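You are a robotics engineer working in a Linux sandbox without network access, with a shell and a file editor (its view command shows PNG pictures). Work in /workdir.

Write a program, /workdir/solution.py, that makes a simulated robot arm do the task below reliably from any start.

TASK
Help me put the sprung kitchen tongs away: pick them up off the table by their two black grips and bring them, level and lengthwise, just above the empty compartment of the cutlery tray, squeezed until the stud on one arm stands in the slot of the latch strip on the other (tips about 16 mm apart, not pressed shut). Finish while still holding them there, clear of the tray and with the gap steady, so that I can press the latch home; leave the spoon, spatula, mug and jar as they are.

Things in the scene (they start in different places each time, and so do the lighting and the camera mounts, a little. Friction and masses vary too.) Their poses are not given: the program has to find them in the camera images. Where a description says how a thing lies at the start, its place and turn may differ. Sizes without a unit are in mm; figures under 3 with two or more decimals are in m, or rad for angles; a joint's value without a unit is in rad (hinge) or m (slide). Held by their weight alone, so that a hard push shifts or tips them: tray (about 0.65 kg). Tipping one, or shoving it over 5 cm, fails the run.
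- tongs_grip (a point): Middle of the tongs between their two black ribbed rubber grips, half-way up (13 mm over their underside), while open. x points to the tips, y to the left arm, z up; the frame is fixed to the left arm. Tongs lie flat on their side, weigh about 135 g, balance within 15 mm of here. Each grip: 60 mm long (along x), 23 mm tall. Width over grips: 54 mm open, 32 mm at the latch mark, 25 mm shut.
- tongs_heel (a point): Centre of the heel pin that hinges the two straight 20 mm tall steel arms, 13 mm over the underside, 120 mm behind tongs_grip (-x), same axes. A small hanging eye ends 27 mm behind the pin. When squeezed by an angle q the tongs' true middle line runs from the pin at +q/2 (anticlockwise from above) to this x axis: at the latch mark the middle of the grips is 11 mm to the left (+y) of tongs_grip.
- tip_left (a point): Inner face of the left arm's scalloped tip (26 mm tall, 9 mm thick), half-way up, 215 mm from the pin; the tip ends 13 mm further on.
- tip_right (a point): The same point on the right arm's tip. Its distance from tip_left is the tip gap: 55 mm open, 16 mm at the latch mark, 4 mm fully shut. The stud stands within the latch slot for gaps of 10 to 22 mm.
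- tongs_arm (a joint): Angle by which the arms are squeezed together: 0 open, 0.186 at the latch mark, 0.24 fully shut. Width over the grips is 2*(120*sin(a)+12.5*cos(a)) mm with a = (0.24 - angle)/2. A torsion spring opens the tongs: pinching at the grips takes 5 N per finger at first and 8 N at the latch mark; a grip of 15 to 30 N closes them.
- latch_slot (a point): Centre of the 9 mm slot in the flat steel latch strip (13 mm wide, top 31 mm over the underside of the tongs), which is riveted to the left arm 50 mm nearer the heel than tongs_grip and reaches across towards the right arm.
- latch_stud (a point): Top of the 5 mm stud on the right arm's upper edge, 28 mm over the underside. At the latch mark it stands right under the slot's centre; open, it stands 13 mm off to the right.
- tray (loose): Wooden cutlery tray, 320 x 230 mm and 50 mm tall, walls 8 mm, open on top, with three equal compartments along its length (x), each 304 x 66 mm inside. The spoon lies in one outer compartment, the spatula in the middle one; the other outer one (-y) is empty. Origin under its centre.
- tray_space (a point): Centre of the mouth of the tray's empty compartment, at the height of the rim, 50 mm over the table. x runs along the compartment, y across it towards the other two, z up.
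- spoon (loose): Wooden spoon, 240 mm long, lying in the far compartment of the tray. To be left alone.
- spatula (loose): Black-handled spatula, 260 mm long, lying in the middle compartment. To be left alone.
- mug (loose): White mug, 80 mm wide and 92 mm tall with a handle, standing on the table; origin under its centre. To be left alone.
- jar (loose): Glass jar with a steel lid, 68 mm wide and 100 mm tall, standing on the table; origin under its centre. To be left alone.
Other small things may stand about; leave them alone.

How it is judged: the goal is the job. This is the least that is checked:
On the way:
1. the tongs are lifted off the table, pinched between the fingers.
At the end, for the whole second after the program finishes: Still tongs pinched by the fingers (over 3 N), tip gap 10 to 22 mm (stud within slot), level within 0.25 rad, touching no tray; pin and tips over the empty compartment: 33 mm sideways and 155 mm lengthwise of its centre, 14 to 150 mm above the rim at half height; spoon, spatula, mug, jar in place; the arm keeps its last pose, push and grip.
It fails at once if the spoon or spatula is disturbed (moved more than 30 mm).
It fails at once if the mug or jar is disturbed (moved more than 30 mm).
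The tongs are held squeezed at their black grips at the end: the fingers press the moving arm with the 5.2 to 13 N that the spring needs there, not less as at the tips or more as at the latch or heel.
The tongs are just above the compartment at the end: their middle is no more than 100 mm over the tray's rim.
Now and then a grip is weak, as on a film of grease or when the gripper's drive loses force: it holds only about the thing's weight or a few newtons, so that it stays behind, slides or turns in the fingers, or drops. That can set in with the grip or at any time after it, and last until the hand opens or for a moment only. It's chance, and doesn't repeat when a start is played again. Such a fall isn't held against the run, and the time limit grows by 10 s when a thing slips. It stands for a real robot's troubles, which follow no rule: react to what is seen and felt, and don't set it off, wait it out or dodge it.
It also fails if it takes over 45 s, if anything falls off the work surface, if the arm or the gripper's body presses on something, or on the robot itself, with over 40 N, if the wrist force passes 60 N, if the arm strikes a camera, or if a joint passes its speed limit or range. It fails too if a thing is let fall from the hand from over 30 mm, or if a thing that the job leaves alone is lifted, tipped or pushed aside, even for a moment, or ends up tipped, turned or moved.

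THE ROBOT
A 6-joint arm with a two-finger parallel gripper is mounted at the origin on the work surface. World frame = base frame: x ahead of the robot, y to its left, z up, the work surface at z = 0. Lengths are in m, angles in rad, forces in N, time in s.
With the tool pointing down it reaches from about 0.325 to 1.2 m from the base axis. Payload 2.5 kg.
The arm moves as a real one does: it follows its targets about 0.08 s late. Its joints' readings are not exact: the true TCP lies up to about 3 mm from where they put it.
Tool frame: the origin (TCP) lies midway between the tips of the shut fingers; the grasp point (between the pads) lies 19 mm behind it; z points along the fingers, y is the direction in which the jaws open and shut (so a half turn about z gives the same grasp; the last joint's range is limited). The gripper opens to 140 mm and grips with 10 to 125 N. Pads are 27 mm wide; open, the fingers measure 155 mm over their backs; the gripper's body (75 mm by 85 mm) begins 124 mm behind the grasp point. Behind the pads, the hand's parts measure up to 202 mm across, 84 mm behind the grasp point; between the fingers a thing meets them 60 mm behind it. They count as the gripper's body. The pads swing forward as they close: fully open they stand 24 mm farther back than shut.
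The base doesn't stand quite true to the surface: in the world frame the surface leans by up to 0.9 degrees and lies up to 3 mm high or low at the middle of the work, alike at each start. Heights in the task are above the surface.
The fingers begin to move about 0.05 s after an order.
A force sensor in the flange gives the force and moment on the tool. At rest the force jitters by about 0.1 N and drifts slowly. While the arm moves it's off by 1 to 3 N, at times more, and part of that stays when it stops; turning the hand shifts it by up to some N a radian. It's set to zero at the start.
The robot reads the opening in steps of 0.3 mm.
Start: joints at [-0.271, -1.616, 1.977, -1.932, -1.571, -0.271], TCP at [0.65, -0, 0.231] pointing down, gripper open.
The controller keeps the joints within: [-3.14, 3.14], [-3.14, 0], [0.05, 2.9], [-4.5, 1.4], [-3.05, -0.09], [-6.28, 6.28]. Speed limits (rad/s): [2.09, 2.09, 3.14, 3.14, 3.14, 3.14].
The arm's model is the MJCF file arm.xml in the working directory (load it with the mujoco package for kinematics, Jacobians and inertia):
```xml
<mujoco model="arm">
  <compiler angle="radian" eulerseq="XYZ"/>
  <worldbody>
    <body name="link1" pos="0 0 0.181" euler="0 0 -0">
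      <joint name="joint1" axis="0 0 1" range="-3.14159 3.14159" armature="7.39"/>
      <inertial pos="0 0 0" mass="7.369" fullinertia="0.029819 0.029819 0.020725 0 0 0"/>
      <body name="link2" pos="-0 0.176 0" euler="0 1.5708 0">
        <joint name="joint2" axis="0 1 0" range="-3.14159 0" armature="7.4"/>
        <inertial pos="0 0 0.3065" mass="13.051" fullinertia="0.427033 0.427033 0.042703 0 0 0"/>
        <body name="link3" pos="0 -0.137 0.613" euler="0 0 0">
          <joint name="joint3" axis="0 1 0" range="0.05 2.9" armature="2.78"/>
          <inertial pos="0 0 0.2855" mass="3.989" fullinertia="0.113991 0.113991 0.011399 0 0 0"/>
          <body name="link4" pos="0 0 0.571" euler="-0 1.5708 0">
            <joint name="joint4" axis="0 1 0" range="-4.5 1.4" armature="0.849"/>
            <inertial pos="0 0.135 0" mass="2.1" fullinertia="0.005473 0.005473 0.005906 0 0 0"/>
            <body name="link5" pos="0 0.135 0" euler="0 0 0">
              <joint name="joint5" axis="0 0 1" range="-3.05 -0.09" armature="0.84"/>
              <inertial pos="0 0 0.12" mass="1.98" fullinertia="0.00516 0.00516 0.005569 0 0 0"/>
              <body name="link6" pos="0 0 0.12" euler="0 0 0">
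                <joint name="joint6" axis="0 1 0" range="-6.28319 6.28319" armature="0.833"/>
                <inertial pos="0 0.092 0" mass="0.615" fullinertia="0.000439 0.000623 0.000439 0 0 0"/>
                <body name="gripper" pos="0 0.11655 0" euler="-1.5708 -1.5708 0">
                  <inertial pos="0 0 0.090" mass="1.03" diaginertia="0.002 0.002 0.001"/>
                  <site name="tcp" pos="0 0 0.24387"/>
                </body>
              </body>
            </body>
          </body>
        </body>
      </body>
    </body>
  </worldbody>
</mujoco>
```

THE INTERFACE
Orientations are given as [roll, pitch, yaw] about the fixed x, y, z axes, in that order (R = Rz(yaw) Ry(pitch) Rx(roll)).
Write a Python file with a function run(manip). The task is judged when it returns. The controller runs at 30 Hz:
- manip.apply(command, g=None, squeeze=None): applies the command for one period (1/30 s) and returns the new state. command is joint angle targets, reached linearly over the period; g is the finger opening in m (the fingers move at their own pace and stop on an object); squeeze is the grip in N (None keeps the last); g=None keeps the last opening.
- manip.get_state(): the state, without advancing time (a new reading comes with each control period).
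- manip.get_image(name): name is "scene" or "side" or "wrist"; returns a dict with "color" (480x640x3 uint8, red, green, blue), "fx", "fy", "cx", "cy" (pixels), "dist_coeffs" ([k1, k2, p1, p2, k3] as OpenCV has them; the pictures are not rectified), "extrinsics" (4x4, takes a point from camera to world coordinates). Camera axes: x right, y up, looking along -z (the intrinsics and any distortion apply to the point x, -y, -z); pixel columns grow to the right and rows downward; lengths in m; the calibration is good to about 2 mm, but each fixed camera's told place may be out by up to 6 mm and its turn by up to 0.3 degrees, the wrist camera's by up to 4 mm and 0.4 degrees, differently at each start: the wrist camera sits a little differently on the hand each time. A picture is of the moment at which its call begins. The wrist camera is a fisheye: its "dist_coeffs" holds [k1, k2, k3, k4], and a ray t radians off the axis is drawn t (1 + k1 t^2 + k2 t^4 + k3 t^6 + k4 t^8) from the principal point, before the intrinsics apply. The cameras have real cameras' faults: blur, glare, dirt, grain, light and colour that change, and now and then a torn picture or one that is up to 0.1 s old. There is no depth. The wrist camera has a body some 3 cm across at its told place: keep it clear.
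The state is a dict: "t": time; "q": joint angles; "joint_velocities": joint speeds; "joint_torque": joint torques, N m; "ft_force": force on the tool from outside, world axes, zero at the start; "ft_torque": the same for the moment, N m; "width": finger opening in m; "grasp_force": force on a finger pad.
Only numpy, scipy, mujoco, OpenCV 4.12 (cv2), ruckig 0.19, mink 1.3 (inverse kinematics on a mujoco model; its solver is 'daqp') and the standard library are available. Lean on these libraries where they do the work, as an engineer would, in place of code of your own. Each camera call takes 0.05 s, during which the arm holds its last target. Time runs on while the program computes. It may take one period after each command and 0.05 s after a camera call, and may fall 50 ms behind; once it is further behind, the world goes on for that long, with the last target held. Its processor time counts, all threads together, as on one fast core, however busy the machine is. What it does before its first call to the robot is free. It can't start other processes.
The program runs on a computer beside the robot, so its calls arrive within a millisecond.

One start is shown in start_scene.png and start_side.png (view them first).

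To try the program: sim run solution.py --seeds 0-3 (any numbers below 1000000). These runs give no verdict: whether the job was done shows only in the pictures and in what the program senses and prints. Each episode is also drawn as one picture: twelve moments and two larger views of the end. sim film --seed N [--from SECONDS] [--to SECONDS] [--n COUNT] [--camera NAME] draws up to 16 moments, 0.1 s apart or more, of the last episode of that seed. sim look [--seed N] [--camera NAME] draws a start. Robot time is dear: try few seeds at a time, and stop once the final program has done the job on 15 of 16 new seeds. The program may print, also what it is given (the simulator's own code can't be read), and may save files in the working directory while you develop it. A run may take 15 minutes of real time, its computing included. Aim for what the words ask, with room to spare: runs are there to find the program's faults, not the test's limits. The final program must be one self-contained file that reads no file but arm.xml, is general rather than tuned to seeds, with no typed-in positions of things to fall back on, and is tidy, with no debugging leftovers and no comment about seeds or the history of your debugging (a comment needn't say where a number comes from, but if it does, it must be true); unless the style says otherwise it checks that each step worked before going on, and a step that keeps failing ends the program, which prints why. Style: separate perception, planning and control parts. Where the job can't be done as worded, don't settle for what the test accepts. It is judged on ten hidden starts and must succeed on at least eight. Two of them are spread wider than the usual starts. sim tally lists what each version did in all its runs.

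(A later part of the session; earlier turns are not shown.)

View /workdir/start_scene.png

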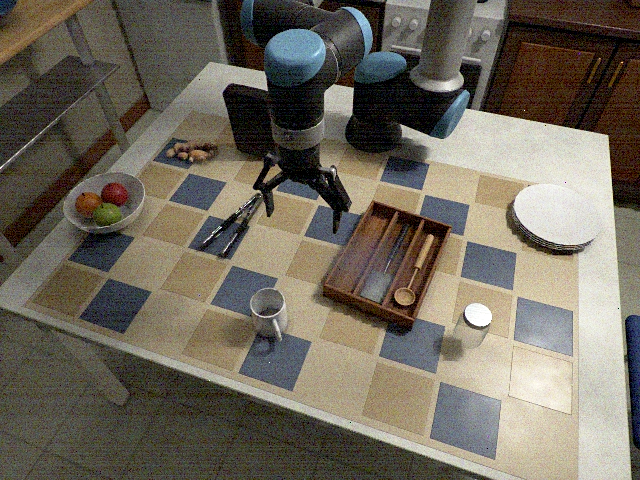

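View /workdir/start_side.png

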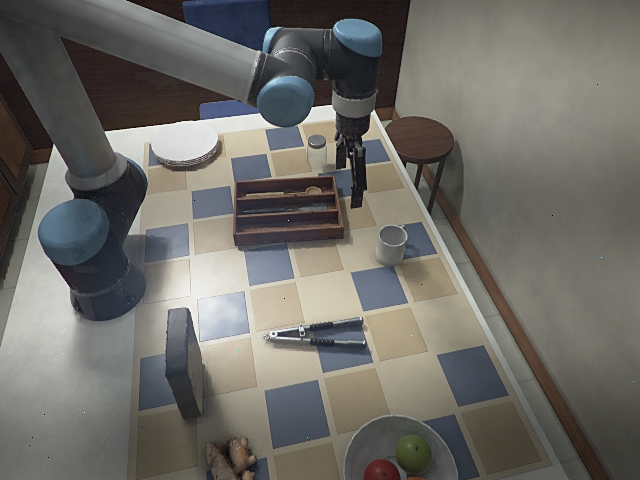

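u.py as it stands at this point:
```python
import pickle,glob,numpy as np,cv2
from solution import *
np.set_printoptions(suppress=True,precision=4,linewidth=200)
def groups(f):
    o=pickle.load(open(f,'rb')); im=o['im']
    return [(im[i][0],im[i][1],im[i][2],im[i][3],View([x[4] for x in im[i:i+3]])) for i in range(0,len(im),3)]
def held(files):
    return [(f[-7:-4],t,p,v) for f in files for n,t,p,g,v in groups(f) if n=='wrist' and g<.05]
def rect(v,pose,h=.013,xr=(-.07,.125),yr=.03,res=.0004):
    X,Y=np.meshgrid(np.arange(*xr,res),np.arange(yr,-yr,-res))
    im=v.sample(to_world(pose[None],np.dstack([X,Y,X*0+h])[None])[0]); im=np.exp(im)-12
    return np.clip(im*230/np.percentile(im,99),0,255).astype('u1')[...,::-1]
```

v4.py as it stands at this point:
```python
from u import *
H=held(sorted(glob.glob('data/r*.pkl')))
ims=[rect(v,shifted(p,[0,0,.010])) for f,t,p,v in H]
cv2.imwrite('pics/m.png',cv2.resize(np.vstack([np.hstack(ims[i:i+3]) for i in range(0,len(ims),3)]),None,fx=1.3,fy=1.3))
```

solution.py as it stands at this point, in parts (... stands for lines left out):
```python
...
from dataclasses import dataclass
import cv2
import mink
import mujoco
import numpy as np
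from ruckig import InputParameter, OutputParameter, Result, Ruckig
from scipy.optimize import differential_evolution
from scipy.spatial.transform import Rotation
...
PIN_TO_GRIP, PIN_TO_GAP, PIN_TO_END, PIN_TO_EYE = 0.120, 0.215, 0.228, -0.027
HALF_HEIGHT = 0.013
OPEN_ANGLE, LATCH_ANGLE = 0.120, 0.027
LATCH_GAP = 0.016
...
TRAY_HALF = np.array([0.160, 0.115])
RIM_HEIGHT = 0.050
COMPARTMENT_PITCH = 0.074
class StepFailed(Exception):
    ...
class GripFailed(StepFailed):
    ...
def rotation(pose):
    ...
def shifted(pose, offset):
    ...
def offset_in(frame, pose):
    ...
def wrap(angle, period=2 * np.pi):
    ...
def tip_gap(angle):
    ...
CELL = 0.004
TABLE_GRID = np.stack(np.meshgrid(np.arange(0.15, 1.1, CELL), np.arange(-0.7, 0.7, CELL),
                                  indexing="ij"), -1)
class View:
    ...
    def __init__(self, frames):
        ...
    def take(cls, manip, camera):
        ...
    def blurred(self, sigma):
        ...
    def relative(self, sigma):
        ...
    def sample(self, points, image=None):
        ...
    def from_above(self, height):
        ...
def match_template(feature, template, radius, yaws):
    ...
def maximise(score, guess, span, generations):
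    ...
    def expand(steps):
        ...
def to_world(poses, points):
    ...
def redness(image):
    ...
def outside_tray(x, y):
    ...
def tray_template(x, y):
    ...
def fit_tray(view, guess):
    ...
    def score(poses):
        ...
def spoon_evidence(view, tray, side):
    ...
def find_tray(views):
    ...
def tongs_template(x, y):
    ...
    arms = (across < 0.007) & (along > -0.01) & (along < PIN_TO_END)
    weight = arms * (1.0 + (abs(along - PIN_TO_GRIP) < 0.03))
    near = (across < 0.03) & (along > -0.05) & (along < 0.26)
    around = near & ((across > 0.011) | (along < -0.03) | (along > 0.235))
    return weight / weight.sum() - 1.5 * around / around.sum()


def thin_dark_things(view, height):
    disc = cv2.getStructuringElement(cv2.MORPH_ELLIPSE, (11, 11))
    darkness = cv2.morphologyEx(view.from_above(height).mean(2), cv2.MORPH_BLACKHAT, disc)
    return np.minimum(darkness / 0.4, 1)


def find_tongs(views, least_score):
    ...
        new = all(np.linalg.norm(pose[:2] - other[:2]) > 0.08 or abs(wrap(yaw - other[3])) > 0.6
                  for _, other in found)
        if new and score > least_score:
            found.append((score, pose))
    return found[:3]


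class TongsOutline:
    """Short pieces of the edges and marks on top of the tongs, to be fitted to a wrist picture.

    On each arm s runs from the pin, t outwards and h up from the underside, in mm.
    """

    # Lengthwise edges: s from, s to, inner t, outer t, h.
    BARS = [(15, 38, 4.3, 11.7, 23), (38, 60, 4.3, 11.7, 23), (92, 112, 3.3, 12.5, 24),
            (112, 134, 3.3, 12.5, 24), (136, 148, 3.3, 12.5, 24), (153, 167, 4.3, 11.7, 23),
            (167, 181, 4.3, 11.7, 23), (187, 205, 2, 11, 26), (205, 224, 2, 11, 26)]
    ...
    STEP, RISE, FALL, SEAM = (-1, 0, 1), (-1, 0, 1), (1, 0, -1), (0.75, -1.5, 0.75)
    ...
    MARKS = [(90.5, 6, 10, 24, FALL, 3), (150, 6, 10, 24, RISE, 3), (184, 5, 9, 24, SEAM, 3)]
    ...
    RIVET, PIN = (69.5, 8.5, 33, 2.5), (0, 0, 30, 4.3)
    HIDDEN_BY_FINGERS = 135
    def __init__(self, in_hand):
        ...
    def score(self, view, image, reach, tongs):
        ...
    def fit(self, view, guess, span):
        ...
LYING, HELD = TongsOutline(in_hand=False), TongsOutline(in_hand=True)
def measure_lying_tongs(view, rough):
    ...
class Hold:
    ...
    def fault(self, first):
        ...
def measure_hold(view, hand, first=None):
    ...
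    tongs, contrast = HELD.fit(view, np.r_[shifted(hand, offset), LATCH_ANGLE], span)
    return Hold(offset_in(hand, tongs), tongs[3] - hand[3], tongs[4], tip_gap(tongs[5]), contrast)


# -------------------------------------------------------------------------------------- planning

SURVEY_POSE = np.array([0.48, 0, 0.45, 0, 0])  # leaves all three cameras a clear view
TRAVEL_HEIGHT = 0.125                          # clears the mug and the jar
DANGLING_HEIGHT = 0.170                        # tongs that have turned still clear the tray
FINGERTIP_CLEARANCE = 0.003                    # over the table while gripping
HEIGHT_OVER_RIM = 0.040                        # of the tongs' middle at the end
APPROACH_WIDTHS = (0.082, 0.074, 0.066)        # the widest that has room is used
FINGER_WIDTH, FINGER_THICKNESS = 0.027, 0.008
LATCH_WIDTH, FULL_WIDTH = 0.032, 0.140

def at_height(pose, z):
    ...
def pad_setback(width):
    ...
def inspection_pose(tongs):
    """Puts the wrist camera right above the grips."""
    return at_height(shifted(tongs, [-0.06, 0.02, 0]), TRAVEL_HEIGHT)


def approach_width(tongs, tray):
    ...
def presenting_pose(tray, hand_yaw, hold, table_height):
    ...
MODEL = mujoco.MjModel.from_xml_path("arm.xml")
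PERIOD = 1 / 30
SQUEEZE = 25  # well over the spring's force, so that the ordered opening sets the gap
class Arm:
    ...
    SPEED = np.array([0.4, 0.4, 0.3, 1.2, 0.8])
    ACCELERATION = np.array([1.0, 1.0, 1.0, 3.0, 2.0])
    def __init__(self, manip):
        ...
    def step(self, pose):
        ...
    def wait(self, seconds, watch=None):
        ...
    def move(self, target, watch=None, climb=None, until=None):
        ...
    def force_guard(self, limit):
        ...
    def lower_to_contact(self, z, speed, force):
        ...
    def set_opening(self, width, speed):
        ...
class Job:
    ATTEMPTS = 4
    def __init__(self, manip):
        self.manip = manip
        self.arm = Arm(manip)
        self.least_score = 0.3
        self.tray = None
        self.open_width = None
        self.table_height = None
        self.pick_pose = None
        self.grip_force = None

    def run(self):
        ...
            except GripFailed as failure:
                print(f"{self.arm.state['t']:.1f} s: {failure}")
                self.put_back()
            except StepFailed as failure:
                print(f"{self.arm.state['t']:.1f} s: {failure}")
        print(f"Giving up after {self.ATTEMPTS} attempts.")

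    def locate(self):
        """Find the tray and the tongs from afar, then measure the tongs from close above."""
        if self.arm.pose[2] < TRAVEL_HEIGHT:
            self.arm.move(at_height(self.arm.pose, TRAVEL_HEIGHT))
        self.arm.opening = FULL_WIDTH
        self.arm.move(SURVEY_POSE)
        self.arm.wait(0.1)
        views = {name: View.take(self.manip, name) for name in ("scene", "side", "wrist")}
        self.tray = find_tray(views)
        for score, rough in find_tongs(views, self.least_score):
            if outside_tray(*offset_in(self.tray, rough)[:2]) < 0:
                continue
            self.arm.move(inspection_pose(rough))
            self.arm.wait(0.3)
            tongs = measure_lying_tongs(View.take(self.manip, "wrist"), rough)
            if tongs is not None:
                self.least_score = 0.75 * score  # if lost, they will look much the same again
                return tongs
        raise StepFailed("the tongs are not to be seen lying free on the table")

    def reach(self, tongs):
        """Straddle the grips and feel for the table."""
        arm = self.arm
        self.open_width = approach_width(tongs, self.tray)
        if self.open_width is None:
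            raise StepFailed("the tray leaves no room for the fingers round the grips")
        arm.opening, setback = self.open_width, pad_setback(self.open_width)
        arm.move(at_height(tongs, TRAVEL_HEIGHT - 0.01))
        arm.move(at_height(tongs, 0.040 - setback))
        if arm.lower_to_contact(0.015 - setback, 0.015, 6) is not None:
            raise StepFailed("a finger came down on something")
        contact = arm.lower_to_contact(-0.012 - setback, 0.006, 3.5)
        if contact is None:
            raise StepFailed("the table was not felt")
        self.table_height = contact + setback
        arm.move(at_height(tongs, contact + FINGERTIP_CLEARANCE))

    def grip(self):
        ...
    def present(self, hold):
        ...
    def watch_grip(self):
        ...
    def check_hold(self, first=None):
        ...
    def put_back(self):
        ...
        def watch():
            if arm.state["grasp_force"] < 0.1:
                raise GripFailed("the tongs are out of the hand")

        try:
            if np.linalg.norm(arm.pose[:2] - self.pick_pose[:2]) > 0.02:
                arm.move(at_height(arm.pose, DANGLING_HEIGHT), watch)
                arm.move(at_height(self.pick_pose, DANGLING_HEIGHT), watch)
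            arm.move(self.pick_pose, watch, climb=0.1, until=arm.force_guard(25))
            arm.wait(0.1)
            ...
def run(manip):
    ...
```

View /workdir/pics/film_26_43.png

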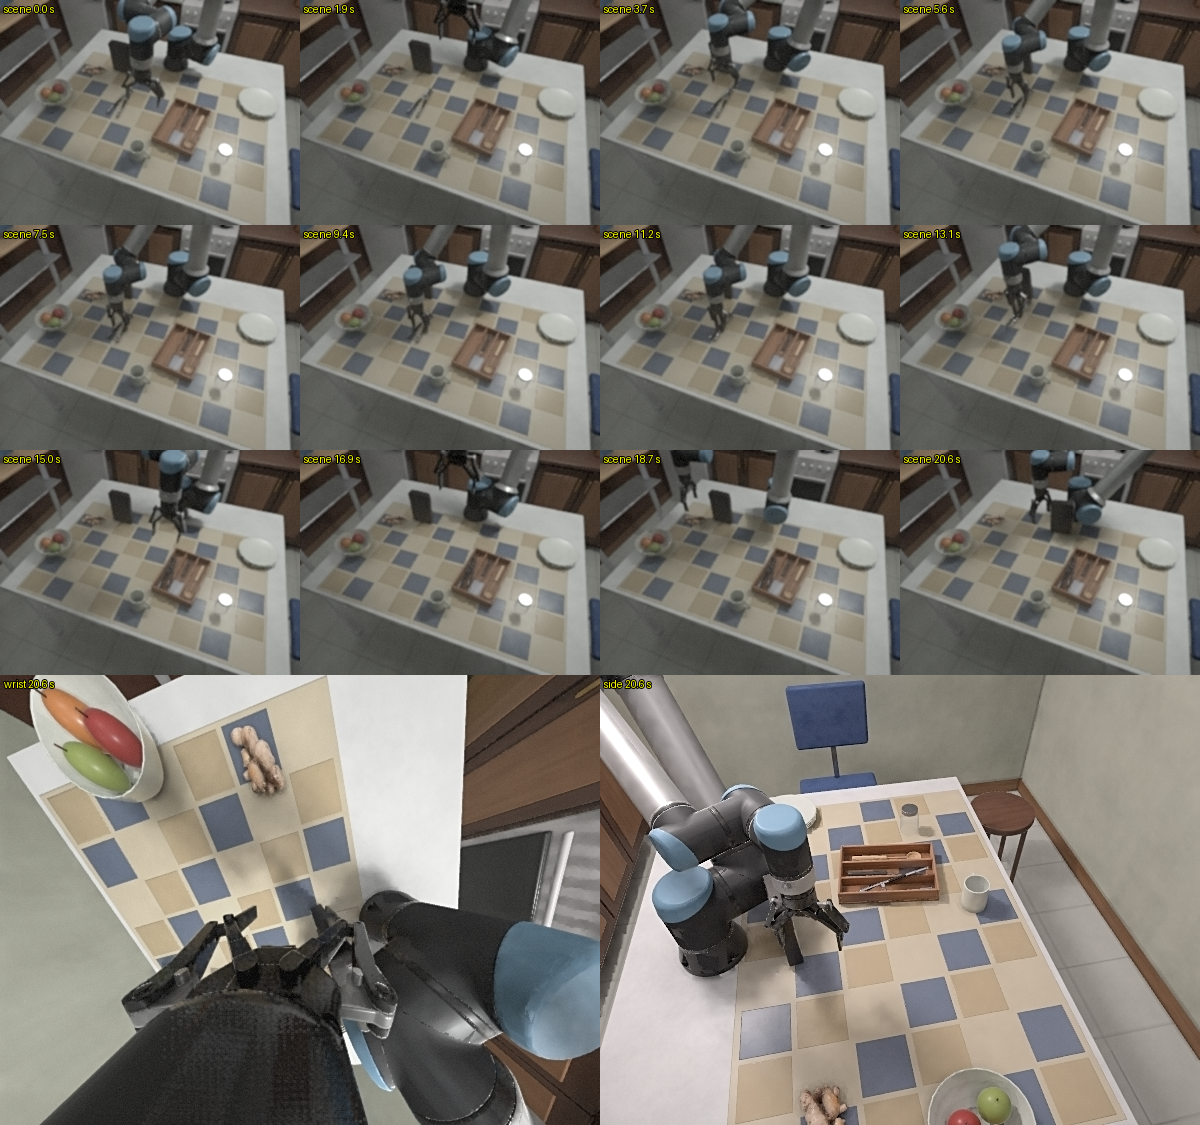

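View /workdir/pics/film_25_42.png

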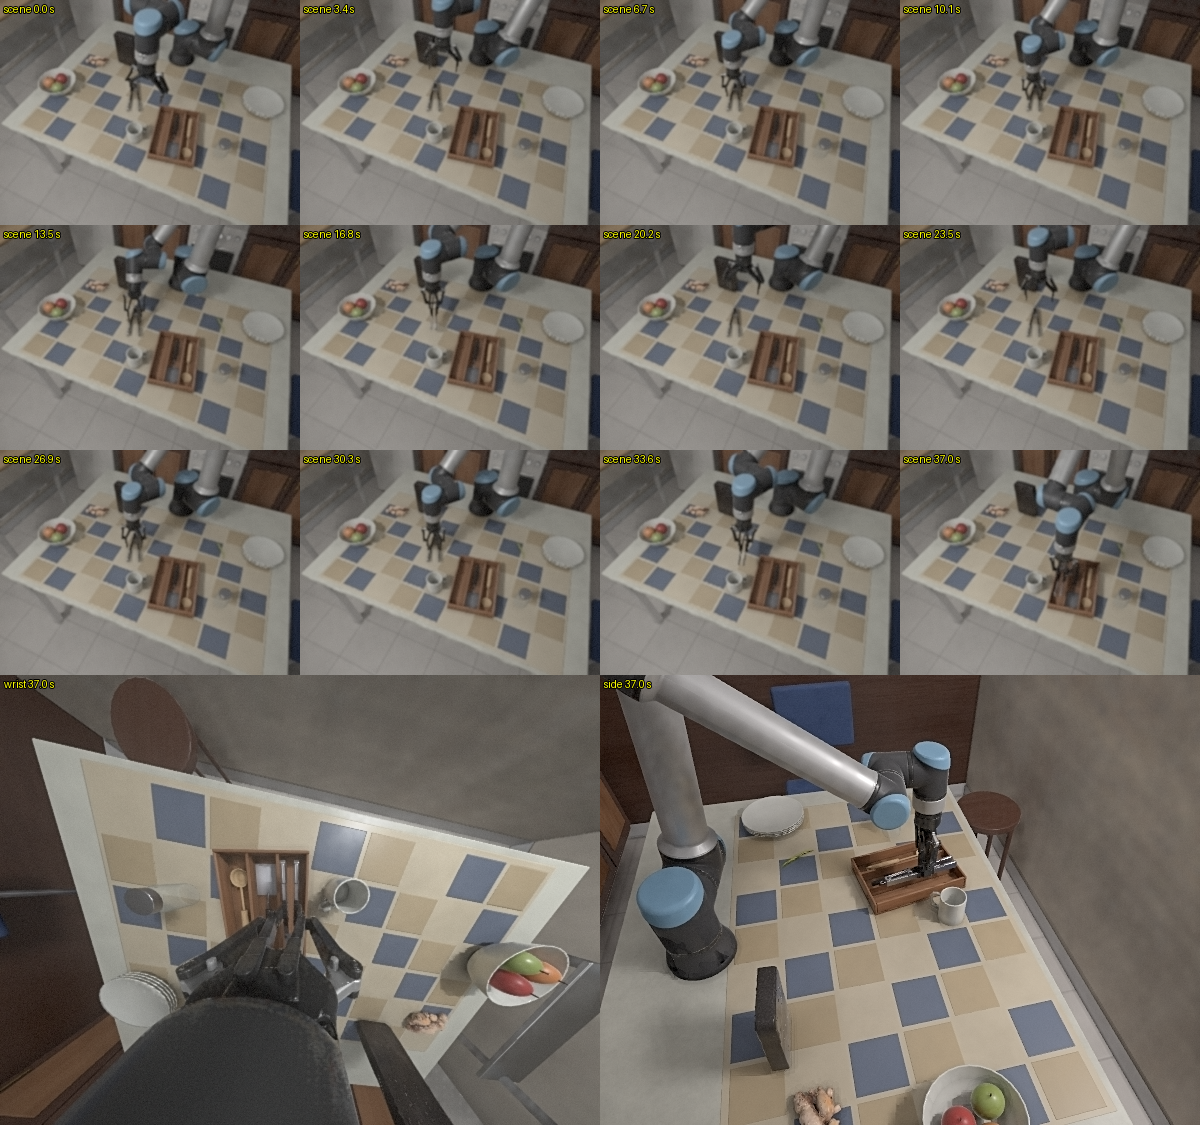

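```bash
cd /workdir; python - <<'E'
s=open('solution.py').read()
def rep(a,b):
    global s
    assert s.count(a)==1,a
    s=s.replace(a,b)
a=s.index('def thin_dark_things'); b=s.index('class TongsOutline')
s=s[:a]+'''def thin_dark_things(views):
    """Map on TABLE_GRID, from 0 to 1, of narrow dark things lying on the table."""
    disc = cv2.getStructuringElement(cv2.MORPH_ELLIPSE, (11, 11))
    darkness = [cv2.morphologyEx(view.from_above(0.015).mean(2), cv2.MORPH_BLACKHAT, disc)
                for view in views.values()]
    return np.minimum(np.median(darkness, 0) / 0.4, 1)


def all_but_tongs(things, tongs):
    """The map with the tongs wiped off it: what a later search for them must disregard."""
    x, y = np.moveaxis((TABLE_GRID - tongs[:2]) @ rotation(tongs)[:2, :2], -1, 0)
    on_tongs = (x > PIN_TO_EYE - PIN_TO_GRIP - 0.02) & (x < PIN_TO_END - PIN_TO_GRIP + 0.02) & (abs(y) < 0.06)
    return things * ~on_tongs


def find_tongs(things):
    """Rough pose of the open tongs on the map, and of any rival that matches nearly as well."""
    matches = match_template(things, tongs_template, 0.18, np.arange(-np.pi, np.pi, 0.07))
    least_score = max(0.25, 0.9 * matches[0][0])
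    found = []
    for score, x, y, yaw in matches:
        new = all(np.hypot(x - pose[0], y - pose[1]) > 0.08 or abs(wrap(yaw - pose[3])) > 0.6
                  for pose in found)
        if new and score > least_score:
            found.append(np.array([x, y, HALF_HEIGHT, yaw, 0, OPEN_ANGLE]))
    return found[:3]


'''+s[b:]
a=s.index('    def locate(self)'); b=s.index('    def reach(self')
s=s[:a]+'''    def rise_clear(self):
        if self.arm.pose[2] < CLEAR_HEIGHT:
            self.arm.move(at_height(self.arm.pose, CLEAR_HEIGHT))

    def locate(self):
        """Find the tray and the tongs from afar, then measure the tongs from close above."""
        arm = self.arm
        self.rise_clear()
        arm.opening = FULL_WIDTH
        arm.move(SURVEY_POSE)
        arm.wait(0.2)
        views = {name: View.take(self.manip, name) for name in ("scene", "side", "wrist")}
        self.tray = find_tray(views)
        things = thin_dark_things(views)
        arm.opening = APPROACH_WIDTHS[0]
        for rough in find_tongs(np.maximum(things - self.clutter, 0)):
            if outside_tray(*offset_in(self.tray, rough)[:2]) < 0:
                continue
            self.rise_clear()
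            arm.move(at_height(inspection_pose(rough), CLEAR_HEIGHT))
            arm.move(inspection_pose(rough))
            arm.wait(0.25)
            tongs = measure_lying_tongs(View.take(self.manip, "wrist"), rough)
            if tongs is not None:
                self.clutter = all_but_tongs(things, tongs)
                return tongs
        raise StepFailed("the tongs are not to be seen lying free on the table")

'''+s[b:]
rep("        self.least_score = 0.3\n","        self.clutter = 0\n")
rep('''"""Puts the wrist camera right above the grips."""
    return at_height(shifted(tongs, [-0.06, 0.02, 0]), TRAVEL_HEIGHT)''','''"""A little behind the grips, so that the wrist camera sees the tongs from end to end."""
    return at_height(shifted(tongs, [-0.035, 0.01, 0]), TRAVEL_HEIGHT)''')
rep("TRAVEL_HEIGHT = 0.125                          # clears the mug and the jar\n","CLEAR_HEIGHT = 0.270                           # the empty hand clears tall things round the work\nTRAVEL_HEIGHT = 0.125                          # the carried tongs clear the mug and the jar\n")
rep('''if arm.state["grasp_force"] < 0.1:''','''if arm.state["grasp_force"] < 0.1 and arm.state["width"] < LATCH_WIDTH + 0.004:''')
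rep('''            arm.move(self.pick_pose, watch, climb=0.1, until=arm.force_guard(25))
''','''            arm.move(self.pick_pose, watch, climb=0.07, until=arm.force_guard(25))
''')
open('solution.py','w').write(s)
E
cat > t7.py <<'E'
from u import *
for f in ['data/x014.pkl','data/x015.pkl']+sorted(glob.glob('data/i*.pkl')):
    G=groups(f); ix=[i for i,g in enumerate(G[:-2]) if g[0]=='scene']
    A,B=[thin_dark_things({g[0]:g[4] for g in G[i:i+3]}) for i in ix[:2]]
    t=measure_lying_tongs(G[3][4],find_tongs(A)[0]); D=np.maximum(B-all_but_tongs(A,t),0)
    print(f,t,find_tongs(D),np.array(match_template(D,tongs_template,.18,np.arange(-np.pi,np.pi,.07))[0]))
E
python t7.py
i=43; for m in droptray drop; do (cat solution.py rec.py; sed "s/__MODE__/'$m'/" inj.py) | sed "s#data/r{#data/i{#" > dev.py; echo == $m; sim run dev.py --seeds $i-$i; i=$((i+1)); done
```

```text
data/x014.pkl [0.5605 0.1638 0.0123 0.12   0.     0.12  ] [array([ 0.378 , -0.204 ,  0.013 , -3.0016,  0.    ,  0.12  ])] [ 0.2689  0.378  -0.204  -3.0016]
data/x015.pkl [ 0.5942  0.1466  0.011  -0.2775  0.      0.12  ] [] [ 0.2454  0.578  -0.34   -3.1416]
data/i022.pkl [ 0.5329 -0.2302  0.007   0.3343  0.      0.12  ] [array([ 0.534 , -0.228 ,  0.013 ,  0.3584,  0.    ,  0.12  ])] [ 0.5336  0.534  -0.228   0.3584]
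data/i023.pkl [ 0.5407 -0.1788  0.0132 -0.4449  0.      0.12  ] [array([ 0.538 , -0.18  ,  0.013 , -0.4116,  0.    ,  0.12  ])] [ 0.6082  0.538  -0.18   -0.4116]
data/i024.pkl [ 0.4875 -0.147   0.0116  0.3877  0.      0.12  ] [array([ 0.49  , -0.14  ,  0.013 ,  0.3584,  0.    ,  0.12  ])] [ 0.6494  0.49   -0.14    0.3584]
== droptray
seed 43: ran (22.07 s, 1.82 s of it while the program computed)
  peaks (forces smoothed over 0.04 s; joint_speed as a share of its limit): {'wrist_N': 9.49, 'joint_speed': 0.36}
  printed:
    [-3.5 -1.4  3.4] yaw -0.000 pitch 0.000 gap 16.9 c 0.58
    [-2.5 -1.5  6.1] yaw -0.006 pitch -0.049 gap 16.1 c 0.60
    inject 15.075
    15.1 s: the grip is off: 7.5 N at 34.8 mm
    15.8 s: the tongs are out of the hand
    17.8 s: cannot tell which compartment is empty
    18.7 s: cannot tell which compartment is empty
    19.6 s: the tongs are not to be seen lying free on the table
    Giving up after 4 attempts.
    data/i025.pkl table 0.00297566201313072
seed 43 drawn, picture: /workdir/pics/film_27_43.png
1 run
== drop
seed 44: ran (33.77 s, 2.04 s of it while the program computed)
  peaks (forces smoothed over 0.04 s; joint_speed as a share of its limit): {'wrist_N': 16.76, 'joint_speed': 0.37}
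  printed:
    [-2.2  1.1  6.9] yaw 0.003 pitch 0.000 gap 16.3 c 0.72
    inject 13.6833
    13.8 s: the grip is off: 7.8 N at 34.8 mm
    14.4 s: the tongs are out of the hand
    [-1.8  1.5  6.5] yaw -0.060 pitch 0.000 gap 15.3 c 0.73
    [-2.4  1.7  5.3] yaw -0.059 pitch 0.040 gap 16.4 c 0.62
    [-1.7  1.3  7.1] yaw -0.060 pitch 0.008 gap 16.7 c 0.68
    Holding the tongs over the empty compartment: tip gap 16.7 mm, tilt 0.01 rad, grip 8.1 N.
    data/i026.pkl table 0.002375662013130722
seed 44 drawn, picture: /workdir/pics/film_28_44.png
1 run
```

```bash
cd /workdir; cat > v7.py <<'E'
from u import *
G=groups('data/i026.pkl'); ims=[]
ix=[i for i,g in enumerate(G[:-2]) if g[0]=='scene']
for i in ix:
    r=find_tongs(thin_dark_things({g[0]:g[4] for g in G[i:i+3]}))[0]; t,c=LYING.fit(G[i+3][4],r,[0.025, 0.025, 0.010, 0.15, 0, 0]); print(r,t,c)
    ims.append(rect(G[i+3][4],t,.012,(-.17,.13),.06,.0003)); ims.append(rect(G[i+4][4],G[i+4][2],.018,(-.17,.13),.06,.0003))
for i in ims: cv2.line(i:=i,(0,200),(0,200),(0,0,0)) if 0 else 0
cv2.imwrite('pics/m.png',np.vstack([np.hstack(ims[:2]),np.hstack(ims[2:])]))
E
sed -i '/for i in ims/d' v7.py; python v7.py
```

View /workdir/pics/m.png

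```text
[ 0.474  -0.292   0.013  -0.4116  0.      0.12  ] [ 0.483  -0.2799  0.0116 -0.3937  0.      0.12  ] 0.6250190601650585
[ 0.306  -0.52    0.013   1.8984  0.      0.12  ] [ 0.3051 -0.5004  0.0105  2.0334  0.      0.12  ] 0.09243706043796193
```

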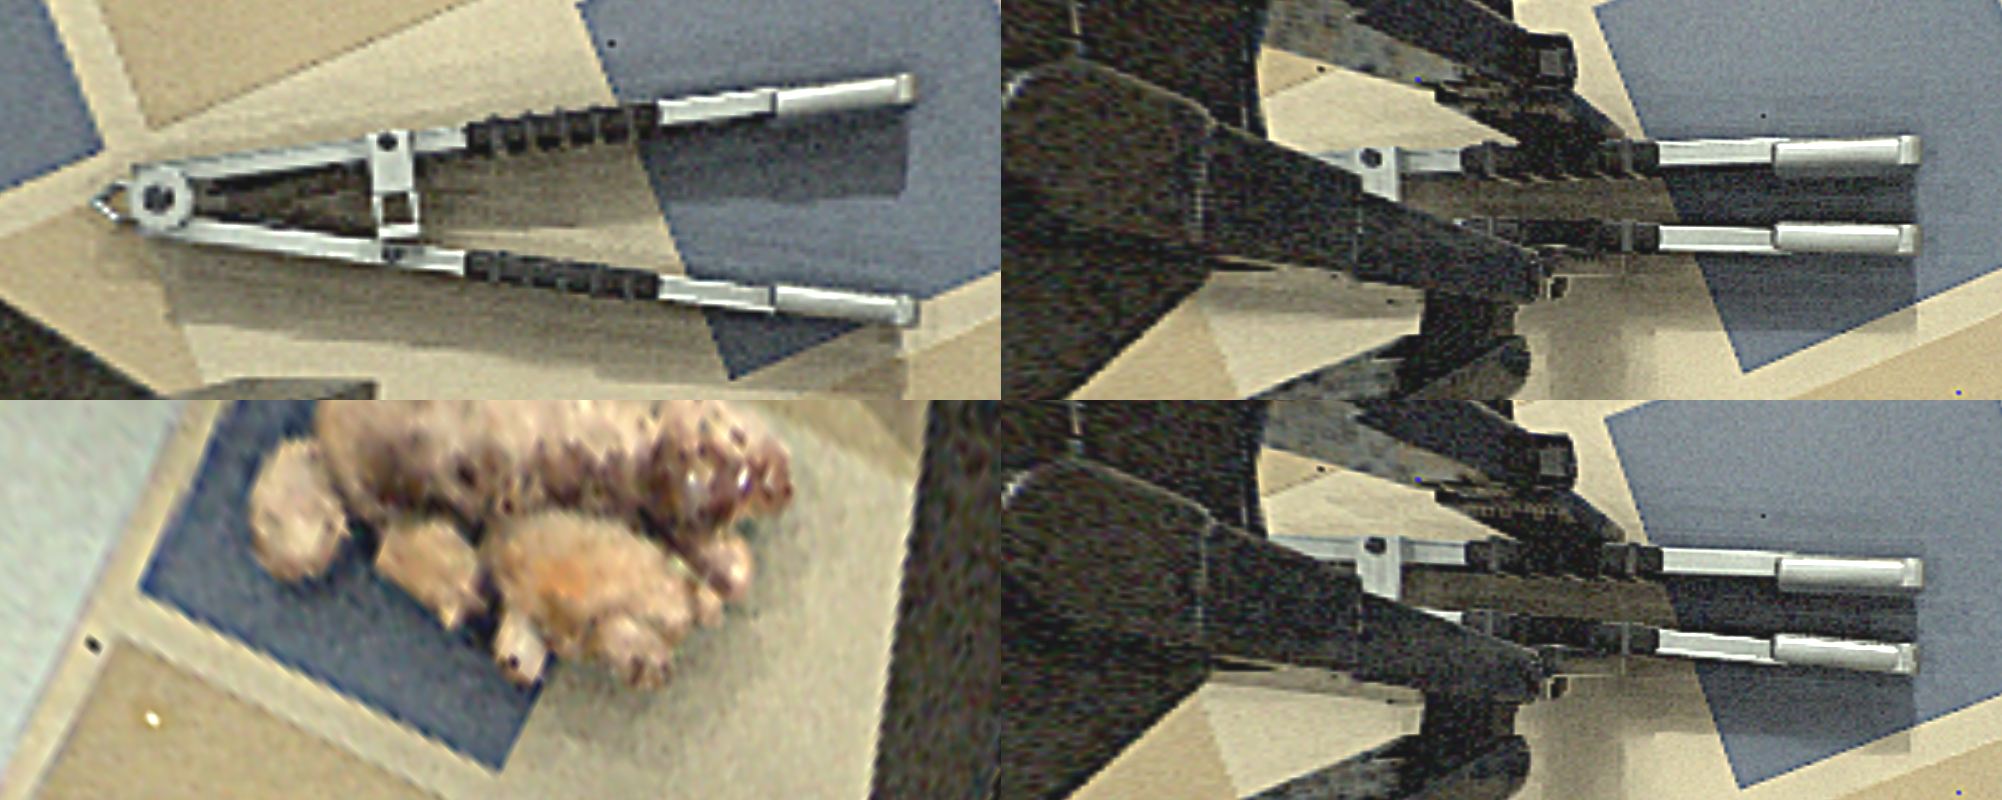

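```bash
cd /workdir; cat > v8.py <<'E'
from u import *
G=groups('data/i026.pkl'); rows=[]
ix=[i for i,g in enumerate(G[:-2]) if g[0]=='scene']; Y=np.arange(-np.pi,np.pi,.07); cl=0; ims=[]
for i in ix:
    V={g[0]:g[4] for g in G[i:i+3]}; A=thin_dark_things(V); M=match_template(A,tongs_template,.18,Y); print(np.array(M[:3]))
    D=np.maximum(A-cl,0); print(np.array(match_template(D,tongs_template,.18,Y)[:2])); r=find_tongs(D)[0]
    t,c=LYING.fit(G[i+3][4],r,[0.025, 0.025, 0.010, 0.15, 0, 0]); print(r,t,c); cl=all_but_tongs(A,t)
    rows.append(np.hstack([rect(v,t,.002,(-.2,.2),.12,.001)[:,:400] for v in V.values()]+[rect(G[i+3][4],t,.012,(-.17,.13),.06,.0005)]))
cv2.imwrite('pics/m.png',np.vstack(rows))
E
python v8.py
```

View /workdir/pics/m.png

```text
[[ 0.3158  0.474  -0.292  -0.4116]
 [ 0.2958  0.486  -0.288  -0.5516]
 [ 0.2905  0.306  -0.52    1.8984]]
[[ 0.3158  0.474  -0.292  -0.4116]
 [ 0.2958  0.486  -0.288  -0.5516]]
[ 0.474  -0.292   0.013  -0.4116  0.      0.12  ] [ 0.483  -0.2799  0.0116 -0.3937  0.      0.12  ] 0.6250190601650585
[[ 0.2891  0.306  -0.52    1.8984]
 [ 0.2861  0.306  -0.52    1.8284]
 [ 0.2839  0.478  -0.276  -0.2016]]
[[ 0.3011  0.478  -0.276  -0.2016]
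 [ 0.293   0.486  -0.284  -0.5516]]
[ 0.478  -0.276   0.013  -0.2016  0.      0.12  ] [ 0.4831 -0.2766  0.0083 -0.3516  0.      0.12  ] 0.33649973548106255
```

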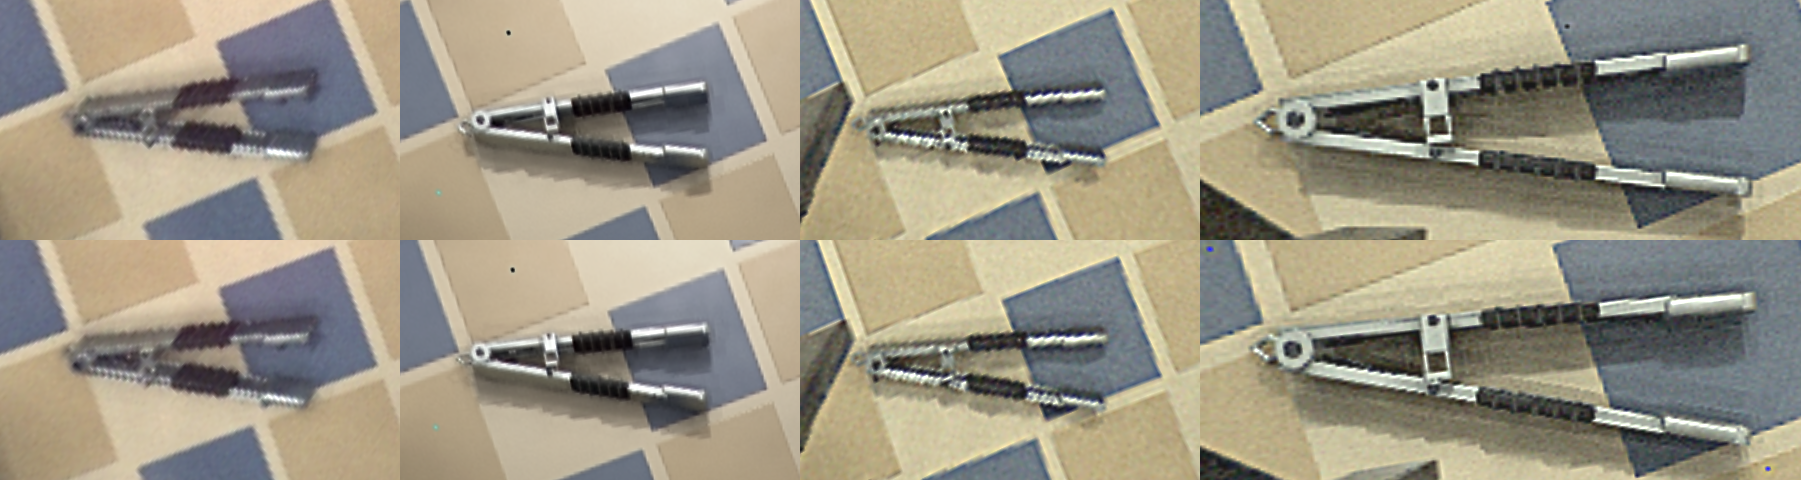

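```bash
cd /workdir; cat > t8.py <<'E'
from u import *
from multiprocessing import Pool
Y=np.arange(-np.pi,np.pi,.07)
def load():
    S=[]
    for f in sorted(glob.glob('data/[rxi]*.pkl')):
        G=groups(f); ix=[i for i,g in enumerate(G[:-2]) if g[0]=='scene' and G[i+3][0]=='wrist']
        for i in ix:
            p=G[i+3][2]; t,c=LYING.fit(G[i+3][4],np.r_[shifted(at_height(p,.013),[.048,-.015,0]),.12],[.03,.03,.01,.3,0,0]); S.append((f,{g[0]:g[4] for g in G[i:i+3]},t,c))
    return S
ticks=np.arange(-45,46)*CELL; KX,KY=np.meshgrid(ticks,ticks,indexing='ij')
def grips(x,y):
    x,y=x+.12,abs(y); s=x*np.cos(.12)+y*np.sin(.12); t=abs(y*np.cos(.12)-x*np.sin(.12)-.007)
    g=(t<.007)&(abs(s-.12)<.028); o=(t<.035)&(abs(s-.12)<.07)&~((t<.011)&(abs(s-.12)<.034))
    return g/g.sum()-1.3*o/o.sum()
def K(T,a): return T(KX*np.cos(a)+KY*np.sin(a),KY*np.cos(a)-KX*np.sin(a)).astype('f')
K1=[K(tongs_template,a) for a in Y]; K2=[K(grips,a) for a in Y]
def feats(v):
    L=v.from_above(.015); disc=cv2.getStructuringElement(cv2.MORPH_ELLIPSE,(11,11)); g=L.mean(2)
    bh=cv2.morphologyEx(g,cv2.MORPH_BLACKHAT,disc)
    med=cv2.medianBlur(np.clip((L-2.4)*75,0,255).astype('u1'),21)/75+2.4
    d=(L-med).astype('f'); dl=d.mean(2); ch=d[...,0]-d[...,2]
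    th=cv2.morphologyEx(g,cv2.MORPH_TOPHAT,cv2.getStructuringElement(cv2.MORPH_ELLIPSE,(5,5)))
    yb=cv2.GaussianBlur(L[...,0]-L[...,2],(0,0),.7); yb=np.maximum(cv2.morphologyEx(yb,cv2.MORPH_BLACKHAT,disc),0)
    return dict(bh=np.minimum(bh/.4,1),dark=np.minimum(bh/1.,1),dev=np.minimum(np.hypot(dl,1.5*ch)/.4,1),both=np.minimum(np.maximum(bh,th)/.4,1),bhc=np.minimum((bh+1.5*yb)/.5,1),all=np.minimum((np.maximum(bh,th)+1.5*yb)/.55,1))
def go(a):
    f,V,t,c=a; Fs=[feats(v) for v in V.values()]; out=[]
    near=np.linalg.norm(TABLE_GRID-t[:2],axis=2)
    dy=abs(wrap(Y-t[3]))
    def resp(name,Ks,comb): F=comb([F[name] for F in Fs],0).astype('f'); return np.array([cv2.filter2D(F,-1,k) for k in Ks])
    D=resp('dark',K2,np.mean)
    for name,comb,w in CFG:
        R=resp(name,K1,comb)+w*D; ok=(near<.03)[None]&(dy<.35)[:,None,None]; i=np.unravel_index(np.where(ok,R,-9).argmax(),R.shape)
        out.append([R[i],R[:,near>.1].max(),R[dy>1.5][:,near<.1].max(),dy[i[0]],near[i[1:]]])
    return out
CFG=[(n,c,w) for n in('bh','dev','both','bhc','all') for c in(np.median,np.mean) for w in(0,1)]
if __name__=='__main__':
    S=load(); print(np.round([s[3] for s in S],2))
    R=np.array(Pool(4).map(go,S))
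    for k,c in enumerate(CFG):
        r=R[:,k]; print(c[0],c[1].__name__,c[2],'min true %.2f maxfalse %.2f'%(r[:,0].min(),r[:,1].max()),'ratio',np.sort(r[:,1]/r[:,0])[-3:].round(2),'flip',np.sort(r[:,2]/r[:,0])[-2:].round(2),'yaw',np.sort(r[:,3])[-2:].round(2),'pos',r[:,4].max().round(3))
E
OMP_NUM_THREADS=1 python t8.py
```

```text
[0.57 0.55 0.56 0.54 0.42 0.42 0.45 0.63 0.62 0.49 0.55 0.5  0.55 0.53 0.52 0.54 0.61 0.52 0.44 0.46 0.51 0.45 0.35]
bh median 0 min true 0.28 maxfalse 0.36 ratio [0.78 0.92 1.02] flip [0.79 0.79] yaw [0.09 0.19] pos 0.017
bh median 1 min true 0.62 maxfalse 0.62 ratio [0.69 0.75 0.78] flip [0.76 0.79] yaw [0.16 0.16] pos 0.013
bh mean 0 min true 0.18 maxfalse 0.28 ratio [0.88 0.96 1.03] flip [0.81 0.88] yaw [0.16 0.19] pos 0.013
bh mean 1 min true 0.52 maxfalse 0.53 ratio [0.72 0.77 0.78] flip [0.86 0.88] yaw [0.16 0.16] pos 0.013
dev median 0 min true 0.22 maxfalse 0.37 ratio [1.11 1.13 1.52] flip [0.8  0.81] yaw [0.05 0.08] pos 0.014
dev median 1 min true 0.68 maxfalse 0.54 ratio [0.65 0.68 0.69] flip [0.76 0.82] yaw [0.05 0.08] pos 0.014
dev mean 0 min true 0.17 maxfalse 0.32 ratio [1.09 1.36 1.41] flip [0.8  0.81] yaw [0.05 0.05] pos 0.011
dev mean 1 min true 0.60 maxfalse 0.47 ratio [0.6  0.65 0.67] flip [0.77 0.78] yaw [0.05 0.05] pos 0.01
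both median 0 min true 0.32 maxfalse 0.31 ratio [0.74 0.75 0.84] flip [0.73 0.74] yaw [0.05 0.05] pos 0.014
both median 1 min true 0.70 maxfalse 0.56 ratio [0.6  0.61 0.62] flip [0.64 0.69] yaw [0.05 0.05] pos 0.01
both mean 0 min true 0.23 maxfalse 0.25 ratio [0.64 0.66 0.71] flip [0.75 0.79] yaw [0.05 0.05] pos 0.013
both mean 1 min true 0.61 maxfalse 0.50 ratio [0.61 0.61 0.62] flip [0.71 0.72] yaw [0.05 0.05] pos 0.01
bhc median 0 min true 0.29 maxfalse 0.32 ratio [0.82 0.94 1.02] flip [0.71 0.81] yaw [0.09 0.09] pos 0.017
bhc median 1 min true 0.61 maxfalse 0.60 ratio [0.7  0.75 0.76] flip [0.73 0.73] yaw [0.09 0.09] pos 0.01
bhc mean 0 min true 0.19 maxfalse 0.27 ratio [0.8  0.88 0.97] flip [0.77 0.77] yaw [0.09 0.09] pos 0.014
bhc mean 1 min true 0.54 maxfalse 0.52 ratio [0.68 0.73 0.74] flip [0.79 0.81] yaw [0.09 0.09] pos 0.01
all median 0 min true 0.35 maxfalse 0.29 ratio [0.7  0.7  0.83] flip [0.67 0.88] yaw [0.05 0.06] pos 0.017
all median 1 min true 0.70 maxfalse 0.57 ratio [0.62 0.63 0.65] flip [0.66 0.67] yaw [0.05 0.05] pos 0.01
all mean 0 min true 0.27 maxfalse 0.25 ratio [0.64 0.66 0.67] flip [0.71 0.71] yaw [0.04 0.05] pos 0.009
all mean 1 min true 0.64 maxfalse 0.51 ratio [0.6 0.6 0.6] flip [0.68 0.69] yaw [0.05 0.05] pos 0.01
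```

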